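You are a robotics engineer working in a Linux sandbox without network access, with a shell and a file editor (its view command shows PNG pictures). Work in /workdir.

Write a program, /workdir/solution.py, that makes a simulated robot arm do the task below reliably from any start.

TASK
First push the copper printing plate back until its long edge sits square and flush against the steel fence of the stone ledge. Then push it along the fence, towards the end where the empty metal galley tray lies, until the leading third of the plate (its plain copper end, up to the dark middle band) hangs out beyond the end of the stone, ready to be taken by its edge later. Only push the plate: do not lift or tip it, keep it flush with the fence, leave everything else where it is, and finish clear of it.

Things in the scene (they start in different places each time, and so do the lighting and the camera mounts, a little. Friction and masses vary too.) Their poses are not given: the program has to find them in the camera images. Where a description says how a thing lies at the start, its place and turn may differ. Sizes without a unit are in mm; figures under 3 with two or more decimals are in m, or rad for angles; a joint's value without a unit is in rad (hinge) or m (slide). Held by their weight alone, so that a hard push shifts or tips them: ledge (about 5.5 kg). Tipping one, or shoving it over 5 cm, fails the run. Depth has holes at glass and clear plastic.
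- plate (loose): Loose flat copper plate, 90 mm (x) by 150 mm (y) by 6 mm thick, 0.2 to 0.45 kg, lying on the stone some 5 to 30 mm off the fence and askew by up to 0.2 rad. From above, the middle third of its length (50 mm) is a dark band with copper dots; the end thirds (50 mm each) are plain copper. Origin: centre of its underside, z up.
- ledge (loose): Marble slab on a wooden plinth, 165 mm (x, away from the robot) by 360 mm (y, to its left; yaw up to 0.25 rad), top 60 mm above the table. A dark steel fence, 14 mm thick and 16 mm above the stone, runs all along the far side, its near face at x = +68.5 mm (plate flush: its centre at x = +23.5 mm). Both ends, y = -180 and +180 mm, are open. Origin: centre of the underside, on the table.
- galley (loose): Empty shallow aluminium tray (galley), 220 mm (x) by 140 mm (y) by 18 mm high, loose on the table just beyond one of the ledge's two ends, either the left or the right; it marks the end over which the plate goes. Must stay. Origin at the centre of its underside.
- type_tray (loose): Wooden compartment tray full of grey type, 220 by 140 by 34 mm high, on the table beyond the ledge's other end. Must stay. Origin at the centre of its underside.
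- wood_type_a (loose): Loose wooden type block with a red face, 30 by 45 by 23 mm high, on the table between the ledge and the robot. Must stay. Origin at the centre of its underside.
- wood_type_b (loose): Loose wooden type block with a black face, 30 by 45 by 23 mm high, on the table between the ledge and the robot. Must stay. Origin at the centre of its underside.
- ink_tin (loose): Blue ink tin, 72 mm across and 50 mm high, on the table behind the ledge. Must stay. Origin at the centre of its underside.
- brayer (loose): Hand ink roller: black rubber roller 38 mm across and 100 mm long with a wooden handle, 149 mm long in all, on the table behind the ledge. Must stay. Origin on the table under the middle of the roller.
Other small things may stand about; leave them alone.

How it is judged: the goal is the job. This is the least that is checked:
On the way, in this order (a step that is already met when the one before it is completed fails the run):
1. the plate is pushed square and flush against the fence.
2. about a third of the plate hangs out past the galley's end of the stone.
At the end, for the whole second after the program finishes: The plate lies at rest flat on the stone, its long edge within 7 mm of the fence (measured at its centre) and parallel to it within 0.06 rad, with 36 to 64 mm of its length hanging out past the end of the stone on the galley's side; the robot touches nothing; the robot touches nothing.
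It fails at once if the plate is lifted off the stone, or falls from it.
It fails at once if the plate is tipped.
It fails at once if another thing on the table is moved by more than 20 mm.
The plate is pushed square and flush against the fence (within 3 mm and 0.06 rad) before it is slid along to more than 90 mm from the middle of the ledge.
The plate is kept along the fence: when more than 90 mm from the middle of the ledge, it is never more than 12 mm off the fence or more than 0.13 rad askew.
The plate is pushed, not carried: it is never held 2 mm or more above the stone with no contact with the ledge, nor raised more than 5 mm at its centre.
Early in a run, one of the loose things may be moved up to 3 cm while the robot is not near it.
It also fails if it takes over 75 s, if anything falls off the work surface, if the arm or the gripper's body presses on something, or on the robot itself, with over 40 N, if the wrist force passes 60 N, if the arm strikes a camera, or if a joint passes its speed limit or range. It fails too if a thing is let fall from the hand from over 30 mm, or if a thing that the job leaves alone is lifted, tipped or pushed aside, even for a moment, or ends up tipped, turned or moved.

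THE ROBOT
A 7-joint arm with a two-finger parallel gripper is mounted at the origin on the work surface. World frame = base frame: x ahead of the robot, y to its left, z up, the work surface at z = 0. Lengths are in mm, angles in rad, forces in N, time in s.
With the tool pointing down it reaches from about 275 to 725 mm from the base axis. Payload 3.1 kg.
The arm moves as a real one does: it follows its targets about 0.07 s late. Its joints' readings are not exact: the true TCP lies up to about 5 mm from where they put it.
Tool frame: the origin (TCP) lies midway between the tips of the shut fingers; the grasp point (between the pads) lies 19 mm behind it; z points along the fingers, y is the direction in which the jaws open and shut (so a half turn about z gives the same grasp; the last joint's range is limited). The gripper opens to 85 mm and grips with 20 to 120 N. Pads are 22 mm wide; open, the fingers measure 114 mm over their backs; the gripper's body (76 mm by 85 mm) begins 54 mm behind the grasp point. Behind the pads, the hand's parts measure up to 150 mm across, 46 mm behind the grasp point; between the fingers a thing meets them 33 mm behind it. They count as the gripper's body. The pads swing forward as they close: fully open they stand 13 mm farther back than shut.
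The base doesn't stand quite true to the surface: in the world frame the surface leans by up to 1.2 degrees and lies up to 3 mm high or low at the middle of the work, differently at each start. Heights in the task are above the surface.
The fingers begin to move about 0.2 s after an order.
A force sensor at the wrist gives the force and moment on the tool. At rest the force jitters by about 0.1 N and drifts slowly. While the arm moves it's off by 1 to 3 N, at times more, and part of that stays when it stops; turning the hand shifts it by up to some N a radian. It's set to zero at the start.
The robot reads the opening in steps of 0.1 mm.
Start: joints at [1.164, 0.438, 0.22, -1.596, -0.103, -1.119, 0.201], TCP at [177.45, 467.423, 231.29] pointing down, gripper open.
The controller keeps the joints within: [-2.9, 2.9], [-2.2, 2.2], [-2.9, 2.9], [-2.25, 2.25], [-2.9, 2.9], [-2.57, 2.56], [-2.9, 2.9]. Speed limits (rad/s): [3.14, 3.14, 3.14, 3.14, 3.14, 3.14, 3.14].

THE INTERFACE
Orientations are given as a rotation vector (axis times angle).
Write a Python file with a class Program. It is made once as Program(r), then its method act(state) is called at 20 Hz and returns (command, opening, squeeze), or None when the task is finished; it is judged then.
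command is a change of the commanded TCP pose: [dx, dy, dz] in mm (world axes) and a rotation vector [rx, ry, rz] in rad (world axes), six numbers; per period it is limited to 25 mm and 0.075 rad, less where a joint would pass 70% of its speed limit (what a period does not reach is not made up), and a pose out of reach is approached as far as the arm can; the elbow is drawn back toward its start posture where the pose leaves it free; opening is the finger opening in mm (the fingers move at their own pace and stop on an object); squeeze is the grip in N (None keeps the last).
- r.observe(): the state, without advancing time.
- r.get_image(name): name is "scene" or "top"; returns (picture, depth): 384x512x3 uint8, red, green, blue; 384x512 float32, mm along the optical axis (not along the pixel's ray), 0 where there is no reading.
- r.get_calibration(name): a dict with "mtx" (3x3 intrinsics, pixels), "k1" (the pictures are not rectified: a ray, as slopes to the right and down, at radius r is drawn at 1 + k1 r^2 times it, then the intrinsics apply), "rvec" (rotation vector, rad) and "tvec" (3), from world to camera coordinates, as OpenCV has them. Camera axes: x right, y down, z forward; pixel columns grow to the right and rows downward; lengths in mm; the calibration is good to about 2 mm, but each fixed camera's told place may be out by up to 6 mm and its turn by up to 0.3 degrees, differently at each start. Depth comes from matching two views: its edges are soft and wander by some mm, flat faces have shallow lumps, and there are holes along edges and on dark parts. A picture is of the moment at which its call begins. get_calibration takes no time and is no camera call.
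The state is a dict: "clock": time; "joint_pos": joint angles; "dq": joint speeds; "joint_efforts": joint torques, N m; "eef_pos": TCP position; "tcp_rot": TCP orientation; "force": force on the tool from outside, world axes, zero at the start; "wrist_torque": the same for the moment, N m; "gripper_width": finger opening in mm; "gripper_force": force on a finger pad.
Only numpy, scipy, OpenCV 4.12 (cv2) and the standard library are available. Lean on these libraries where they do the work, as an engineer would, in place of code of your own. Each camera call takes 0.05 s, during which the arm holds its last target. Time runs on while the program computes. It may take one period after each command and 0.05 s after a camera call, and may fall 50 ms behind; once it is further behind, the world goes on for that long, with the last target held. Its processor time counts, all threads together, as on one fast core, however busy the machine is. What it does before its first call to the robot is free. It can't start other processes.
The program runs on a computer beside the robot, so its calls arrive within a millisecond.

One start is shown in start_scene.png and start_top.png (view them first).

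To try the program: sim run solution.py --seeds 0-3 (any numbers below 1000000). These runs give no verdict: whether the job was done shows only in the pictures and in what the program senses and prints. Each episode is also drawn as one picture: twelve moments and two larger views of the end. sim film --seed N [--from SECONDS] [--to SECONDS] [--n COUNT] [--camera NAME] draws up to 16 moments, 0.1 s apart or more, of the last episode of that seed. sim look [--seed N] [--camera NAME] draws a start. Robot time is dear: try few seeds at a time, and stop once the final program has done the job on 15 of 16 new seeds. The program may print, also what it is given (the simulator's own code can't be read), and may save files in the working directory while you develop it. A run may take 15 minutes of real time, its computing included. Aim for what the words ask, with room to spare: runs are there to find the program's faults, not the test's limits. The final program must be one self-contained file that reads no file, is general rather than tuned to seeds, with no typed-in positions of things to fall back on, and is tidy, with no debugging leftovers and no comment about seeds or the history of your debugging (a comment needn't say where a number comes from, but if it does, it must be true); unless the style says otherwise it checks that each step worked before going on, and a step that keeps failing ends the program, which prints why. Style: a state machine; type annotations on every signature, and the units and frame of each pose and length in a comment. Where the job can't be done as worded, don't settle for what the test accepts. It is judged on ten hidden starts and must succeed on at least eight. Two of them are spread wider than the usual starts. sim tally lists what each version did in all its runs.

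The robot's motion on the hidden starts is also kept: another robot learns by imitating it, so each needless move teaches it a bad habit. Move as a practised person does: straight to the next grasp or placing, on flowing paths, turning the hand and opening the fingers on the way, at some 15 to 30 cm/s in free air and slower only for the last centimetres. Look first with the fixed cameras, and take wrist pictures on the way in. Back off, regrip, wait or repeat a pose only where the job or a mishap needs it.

View /workdir/start_scene.png

View /workdir/start_top.png

```bash
cd /workdir; ls -la; sim --help; sim run --help; sim look --help; sim film --help; python3 -c "import sys,cv2,scipy,numpy;print(sys.version,cv2.__version__,scipy.__version__,numpy.__version__)"; nproc
```

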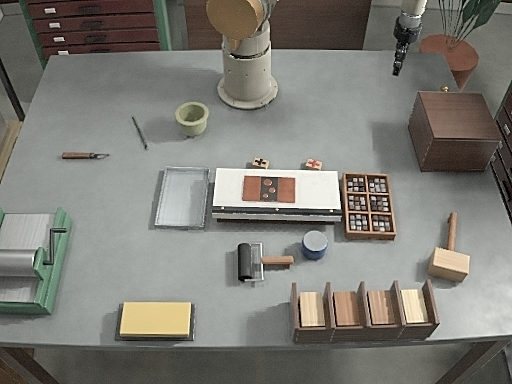

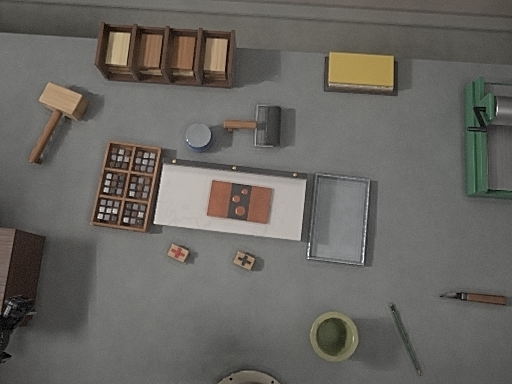

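```text
total 564
drwxr-xr-x  3 agent agent   4096 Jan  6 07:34 .
drwxr-xr-x 23 root  root    4096 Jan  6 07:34 ..
drwxr-xr-x  2 agent agent   4096 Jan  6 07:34 pics
-rw-r--r--  1 agent agent 289076 Jan  1  1970 start_scene.png
-rw-r--r--  1 agent agent 273791 Jan  1  1970 start_top.png
usage: sim [-h] {run,look,film,tally} ...

positional arguments:
  {run,look,film,tally}

options:
  -h, --help            show this help message and exit
usage: sim run [-h] [--seeds SEEDS] [--film] program

positional arguments:
  program

options:
  -h, --help     show this help message and exit
  --seeds SEEDS
  --film
usage: sim look [-h] [--seed SEED] [--camera CAMERA]

options:
  -h, --help       show this help message and exit
  --seed SEED
  --camera CAMERA
usage: sim film [-h] [--seed SEED] [--from START] [--to STOP] [--n N]
                [--camera CAMERA]

options:
  -h, --help       show this help message and exit
  --seed SEED
  --from START
  --to STOP
  --n N
  --camera CAMERA
3.13.15 (main, Aug  5 2026, 12:25:43) [GCC 15.3.0] 4.12.0 1.16.1 2.3.5
4
```

```bash
cd /workdir; mkdir -p data; cat > probe.py <<'E'
import numpy as np, pickle, time, os
class Program:
    def __init__(s, r):
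        s.r=r
    def act(s, st):
        d={'st':st}
        for n in ('top','scene'):
            d[n]=[s.r.get_image(n) for _ in range(3)]
            d[n+'_cal']=s.r.get_calibration(n)
        k=len(os.listdir('/workdir/data'))
        pickle.dump(d,open('/workdir/data/p%d_%d.pkl'%(k,int(abs(d['top_cal']['tvec'][0])*1000)),'wb'))
        print(st, d['top_cal'], d['scene_cal'])
        return None
E
time sim run probe.py --seeds 0-7; ls data pics
```

```text
seed 0: ran (1.6 s)
  peaks (forces smoothed over 0.04 s; joint_speed as a share of its limit): {'wrist_N': 0.27, 'joint_speed': 0.0}
  printed:
    {'clock': 0.0, 'joint_pos': array([ 1.16437926,  0.4452493 ,  0.22065404, -1.59596243, -0.10171601,
           -1.11932577,  0.20130454]), 'dq': array([-7.63708943e-03, -3.10822455e-03, -7.12505777e-03,  1.87527373e-03,
           -1.93205703e-03,  1.67313715e-03, -1.34614634e-05]), 'joint_efforts': array([-3.28284159e-01, -6.31994052e+01, -3.57727963e+00,  3.06942492e+01,
           -1.81788613e+00, -8.50233364e-02,  6.30093172e-03]), 'eef_pos': array([176.18819456, 466.70822955, 227.42878515]), 'tcp_rot': array([ 2.58291343,  1.78303123, -0.01157023]), 'force': array([0., 0., 0.]), 'wrist_torque': array([-0.00184689, -0.00119464, -0.00277802]), 'gripper_force': 0.0, 'gripper_width': 85.422} {'mtx': array([[497.69757255,   0.        , 254.27511135],
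           [  0.        , 497.69757255, 180.23976975],
           [  0.        ,   0.        ,   1.        ]]), 'k1': 0.0014401437528338296, 'rvec': array([ 2.07726062, -2.13034857,  0.21415482]), 'tvec': array([   9.72951295,  553.18632493, 1184.95406493])} {'mtx': array([[501.11581404,   0.        , 257.45835365],
           [  0.        , 501.11581404, 198.41800904],
           [  0.        ,   0.        ,   1.        ]]), 'k1': -0.17563070755818225, 'rvec': array([ 1.85718269,  1.84986128, -0.58596587]), 'tvec': array([ -19.58974607, -395.7641603 , 1780.00756794])}
seed 1: ran (1.6 s)
  peaks (forces smoothed over 0.04 s; joint_speed as a share of its limit): {'wrist_N': 0.22, 'joint_speed': 0.0}
  printed:
    {'clock': 0.0, 'joint_pos': array([ 1.16458232,  0.43797562,  0.22068177, -1.59583797, -0.10166429,
           -1.11937786,  0.20129812]), 'dq': array([-0.0040271 , -0.00065612, -0.00095107,  0.00226217, -0.00100937,
            0.00021668,  0.00109716]), 'joint_efforts': array([-1.16081913e+00, -8.73780177e+01, -3.65892232e+00,  3.03686668e+01,
           -1.87954744e+00, -9.83943840e-02,  6.17305702e-03]), 'eef_pos': array([176.47045847, 467.70748444, 231.08944421]), 'tcp_rot': array([-2.58442706e+00, -1.78446844e+00,  1.87991100e-03]), 'force': array([0., 0., 0.]), 'wrist_torque': array([ 0.00274137, -0.00627214,  0.00185568]), 'gripper_force': 0.0, 'gripper_width': 85.422} {'mtx': array([[497.69757255,   0.        , 254.27511135],
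           [  0.        , 497.69757255, 180.23976975],
           [  0.        ,   0.        ,   1.        ]]), 'k1': 0.0014401437528338296, 'rvec': array([ 2.07012275, -2.15286522,  0.21266825]), 'tvec': array([  33.50914066,  549.75990745, 1211.27631793])} {'mtx': array([[501.11581404,   0.        , 257.45835365],
           [  0.        , 501.11581404, 198.41800904],
           [  0.        ,   0.        ,   1.        ]]), 'k1': -0.17563070755818225, 'rvec': array([ 1.87332703,  1.79612297, -0.60962639]), 'tvec': array([ -46.4257563 , -393.67855841, 1760.520359  ])}
seed 2: ran (1.6 s)
  peaks (forces smoothed over 0.04 s; joint_speed as a share of its limit): {'wrist_N': 0.21, 'joint_speed': 0.0}
  printed:
    {'clock': 0.0, 'joint_pos': array([ 1.1643434 ,  0.43797509,  0.22063586, -1.59583526, -0.10171265,
           -1.11932813,  0.20130019]), 'dq': array([-0.00277824, -0.00026321, -0.00203403, -0.00013591, -0.00032487,
            0.0006145 ,  0.00031769]), 'joint_efforts': array([-2.41786494e-02, -8.88797368e+01, -3.49601985e+00,  3.00619995e+01,
           -1.81472326e+00, -7.18123489e-02, -1.07651641e-03]), 'eef_pos': array([176.62108258, 467.67043657, 231.09558622]), 'tcp_rot': array([-2.58466763e+00, -1.78413504e+00,  1.75628867e-03]), 'force': array([0., 0., 0.]), 'wrist_torque': array([ 0.00069041,  0.00360189, -0.00196172]), 'gripper_force': 0.0, 'gripper_width': 85.422} {'mtx': array([[497.69757255,   0.        , 254.27511135],
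           [  0.        , 497.69757255, 180.23976975],
           [  0.        ,   0.        ,   1.        ]]), 'k1': 0.0014401437528338296, 'rvec': array([ 2.00163218, -2.2017145 ,  0.23224554]), 'tvec': array([  50.6348099 ,  553.54896385, 1205.18101357])} {'mtx': array([[501.11581404,   0.        , 257.45835365],
           [  0.        , 501.11581404, 198.41800904],
           [  0.        ,   0.        ,   1.        ]]), 'k1': -0.17563070755818225, 'rvec': array([ 1.86684013,  1.8495803 , -0.60163568]), 'tvec': array([  -5.33984639, -415.33619347, 1777.40773881])}
seed 3: ran (1.6 s)
  peaks (forces smoothed over 0.04 s; joint_speed as a share of its limit): {'wrist_N': 0.21, 'joint_speed': 0.0}
  printed:
    {'clock': 0.0, 'joint_pos': array([ 1.16414791,  0.4379738 ,  0.22050744, -1.59583504, -0.10173632,
           -1.1193469 ,  0.20130136]), 'dq': array([-3.55647508e-03, -2.63359064e-05, -3.22483856e-03, -4.50261940e-05,
           -7.65659008e-04, -4.75842940e-04, -2.15196131e-04]), 'joint_efforts': array([ 1.33456869e+00, -8.87894729e+01, -2.98840565e+00,  3.00805023e+01,
           -1.76855909e+00, -1.42259487e-01,  7.61539275e-03]), 'eef_pos': array([176.77484531, 467.59279504, 231.10313165]), 'tcp_rot': array([-2.58499803e+00, -1.78378562e+00,  1.70501332e-03]), 'force': array([0., 0., 0.]), 'wrist_torque': array([-0.0018245 , -0.00253639, -0.00387858]), 'gripper_force': 0.0, 'gripper_width': 85.422} {'mtx': array([[497.69757255,   0.        , 254.27511135],
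           [  0.        , 497.69757255, 180.23976975],
           [  0.        ,   0.        ,   1.        ]]), 'k1': 0.0014401437528338296, 'rvec': array([ 2.12879466, -2.08226051,  0.20752779]), 'tvec': array([  10.21904719,  532.61362112, 1208.09599693])} {'mtx': array([[501.11581404,   0.        , 257.45835365],
           [  0.        , 501.11581404, 198.41800904],
           [  0.        ,   0.        ,   1.        ]]), 'k1': -0.17563070755818225, 'rvec': array([ 1.88315846,  1.8551154 , -0.58626989]), 'tvec': array([  -5.58874202, -422.62547709, 1768.81003128])}
seed 4: ran (1.6 s)
  peaks (forces smoothed over 0.04 s; joint_speed as a share of its limit): {'wrist_N': 0.22, 'joint_speed': 0.0}
  printed:
    {'clock': 0.0, 'joint_pos': array([ 1.16452652,  0.43797558,  0.22064566, -1.59583271, -0.10167271,
           -1.11938417,  0.20129447]), 'dq': array([-3.39937016e-03, -1.32873837e-03, -3.23144666e-03,  5.80272895e-04,
           -8.19530674e-04, -2.50346202e-04,  2.40688283e-05]), 'joint_efforts': array([-1.25639351e+00, -8.73679212e+01, -3.62544308e+00,  3.03716453e+01,
           -1.87354211e+00,  2.09204053e-03, -2.74255319e-03]), 'eef_pos': array([176.51525499, 467.68757102, 231.09305341]), 'tcp_rot': array([-2.58451563e+00, -1.78437378e+00,  1.85935452e-03]), 'force': array([0., 0., 0.]), 'wrist_torque': array([ 0.00720414, -0.00517431,  0.00773642]), 'gripper_force': 0.0, 'gripper_width': 85.422} {'mtx': array([[497.69757255,   0.        , 254.27511135],
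           [  0.        , 497.69757255, 180.23976975],
           [  0.        ,   0.        ,   1.        ]]), 'k1': 0.0014401437528338296, 'rvec': array([ 2.19377391, -2.02189293,  0.22048173]), 'tvec': array([ -29.5438382 ,  552.69584573, 1214.44279384])} {'mtx': array([[501.11581404,   0.        , 257.45835365],
           [  0.        , 501.11581404, 198.41800904],
           [  0.        ,   0.        ,   1.        ]]), 'k1': -0.17563070755818225, 'rvec': array([ 1.86098706,  1.81611729, -0.63696185]), 'tvec': array([ -38.37184689, -370.18780061, 1793.12089266])}
seed 5: ran (1.6 s)
  peaks (forces smoothed over 0.04 s; joint_speed as a share of its limit): {'wrist_N': 0.4, 'joint_speed': 0.0}
  printed:
    {'clock': 0.0, 'joint_pos': array([ 1.16438995,  0.44535614,  0.22070133, -1.60158561, -0.10170167,
           -1.11929945,  0.20129353]), 'dq': array([-0.00932959, -0.00447307, -0.00819192,  0.00234901, -0.0028409 ,
           -0.00199387, -0.00053093]), 'joint_efforts': array([-2.30324646e-02, -6.35401916e+01, -3.78195407e+00,  2.04902009e+01,
           -1.81088603e+00, -2.16584455e-01,  9.05527663e-03]), 'eef_pos': array([175.42737924, 464.00905325, 225.73844232]), 'tcp_rot': array([ 2.57918666,  1.78156326, -0.01805971]), 'force': array([0., 0., 0.]), 'wrist_torque': array([-0.00060883,  0.00162965,  0.00261235]), 'gripper_force': 0.0, 'gripper_width': 85.422} {'mtx': array([[497.69757255,   0.        , 254.27511135],
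           [  0.        , 497.69757255, 180.23976975],
           [  0.        ,   0.        ,   1.        ]]), 'k1': 0.0014401437528338296, 'rvec': array([ 1.9975891 , -2.21014311,  0.21173135]), 'tvec': array([  53.83183234,  540.77296944, 1197.05768761])} {'mtx': array([[501.11581404,   0.        , 257.45835365],
           [  0.        , 501.11581404, 198.41800904],
           [  0.        ,   0.        ,   1.        ]]), 'k1': -0.17563070755818225, 'rvec': array([ 1.84155067,  1.85687296, -0.57713622]), 'tvec': array([  -3.77134691, -408.4822479 , 1770.22273442])}
seed 6: ran (1.6 s)
  peaks (forces smoothed over 0.04 s; joint_speed as a share of its limit): {'wrist_N': 0.22, 'joint_speed': 0.0}
  printed:
    {'clock': 0.0, 'joint_pos': array([ 1.16455004,  0.43797199,  0.22068847, -1.59583704, -0.10167464,
           -1.11936301,  0.201299  ]), 'dq': array([-0.00280338, -0.00151955, -0.00296819,  0.00067207, -0.00132523,
           -0.00057528,  0.00056552]), 'joint_efforts': array([-1.43396347e+00, -8.77343044e+01, -3.69259603e+00,  3.02899603e+01,
           -1.88191455e+00, -2.48845268e-02,  1.39125073e-03]), 'eef_pos': array([176.48719277, 467.7096426 , 231.09194013]), 'tcp_rot': array([-2.58443969e+00, -1.78443391e+00,  1.84966599e-03]), 'force': array([0., 0., 0.]), 'wrist_torque': array([0.00316942, 0.00115338, 0.00147   ]), 'gripper_force': 0.0, 'gripper_width': 85.422} {'mtx': array([[497.69757255,   0.        , 254.27511135],
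           [  0.        , 497.69757255, 180.23976975],
           [  0.        ,   0.        ,   1.        ]]), 'k1': 0.0014401437528338296, 'rvec': array([ 2.1374208 , -2.11061227,  0.19617586]), 'tvec': array([ -12.57346488,  559.1302568 , 1210.54190031])} {'mtx': array([[501.11581404,   0.        , 257.45835365],
           [  0.        , 501.11581404, 198.41800904],
           [  0.        ,   0.        ,   1.        ]]), 'k1': -0.17563070755818225, 'rvec': array([ 1.8711618 ,  1.82089092, -0.60334538]), 'tvec': array([ -35.76194445, -395.7748256 , 1780.9222354 ])}
seed 7: ran (1.6 s)
  peaks (forces smoothed over 0.04 s; joint_speed as a share of its limit): {'wrist_N': 0.23, 'joint_speed': 0.0}
  printed:
    {'clock': 0.0, 'joint_pos': array([ 1.1642649 ,  0.43796934,  0.22060887, -1.60158056, -0.1017272 ,
           -1.11931101,  0.20129876]), 'dq': array([-0.00379914, -0.00070497, -0.00235527, -0.0007861 , -0.0010723 ,
           -0.00033772, -0.00039197]), 'joint_efforts': array([ 4.27422717e-01, -8.90893152e+01, -3.41580774e+00,  2.06264885e+01,
           -1.79308263e+00, -2.01716002e-01,  6.78191538e-03]), 'eef_pos': array([175.93780387, 464.89784118, 229.40984765]), 'tcp_rot': array([ 2.58258494,  1.78352485, -0.00820866]), 'force': array([0., 0., 0.]), 'wrist_torque': array([-0.00386882,  0.00259089,  0.00701889]), 'gripper_force': 0.0, 'gripper_width': 85.422} {'mtx': array([[497.69757255,   0.        , 254.27511135],
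           [  0.        , 497.69757255, 180.23976975],
           [  0.        ,   0.        ,   1.        ]]), 'k1': 0.0014401437528338296, 'rvec': array([ 2.18902606, -1.97983037,  0.22725303]), 'tvec': array([ -35.13834255,  546.19072729, 1181.21385956])} {'mtx': array([[501.11581404,   0.        , 257.45835365],
           [  0.        , 501.11581404, 198.41800904],
           [  0.        ,   0.        ,   1.        ]]), 'k1': -0.17563070755818225, 'rvec': array([ 1.89440272,  1.81913498, -0.58958977]), 'tvec': array([ -20.0155285 , -406.06979568, 1742.6205494 ])}
8 run
data:
p0_10219.pkl
p1_9729.pkl
p2_33509.pkl
p3_50634.pkl
p4_53831.pkl
p5_29543.pkl
p6_35138.pkl
p7_12573.pkl

pics:

real	0m10.327s
user	0m0.039s
sys	0m0.000s
```

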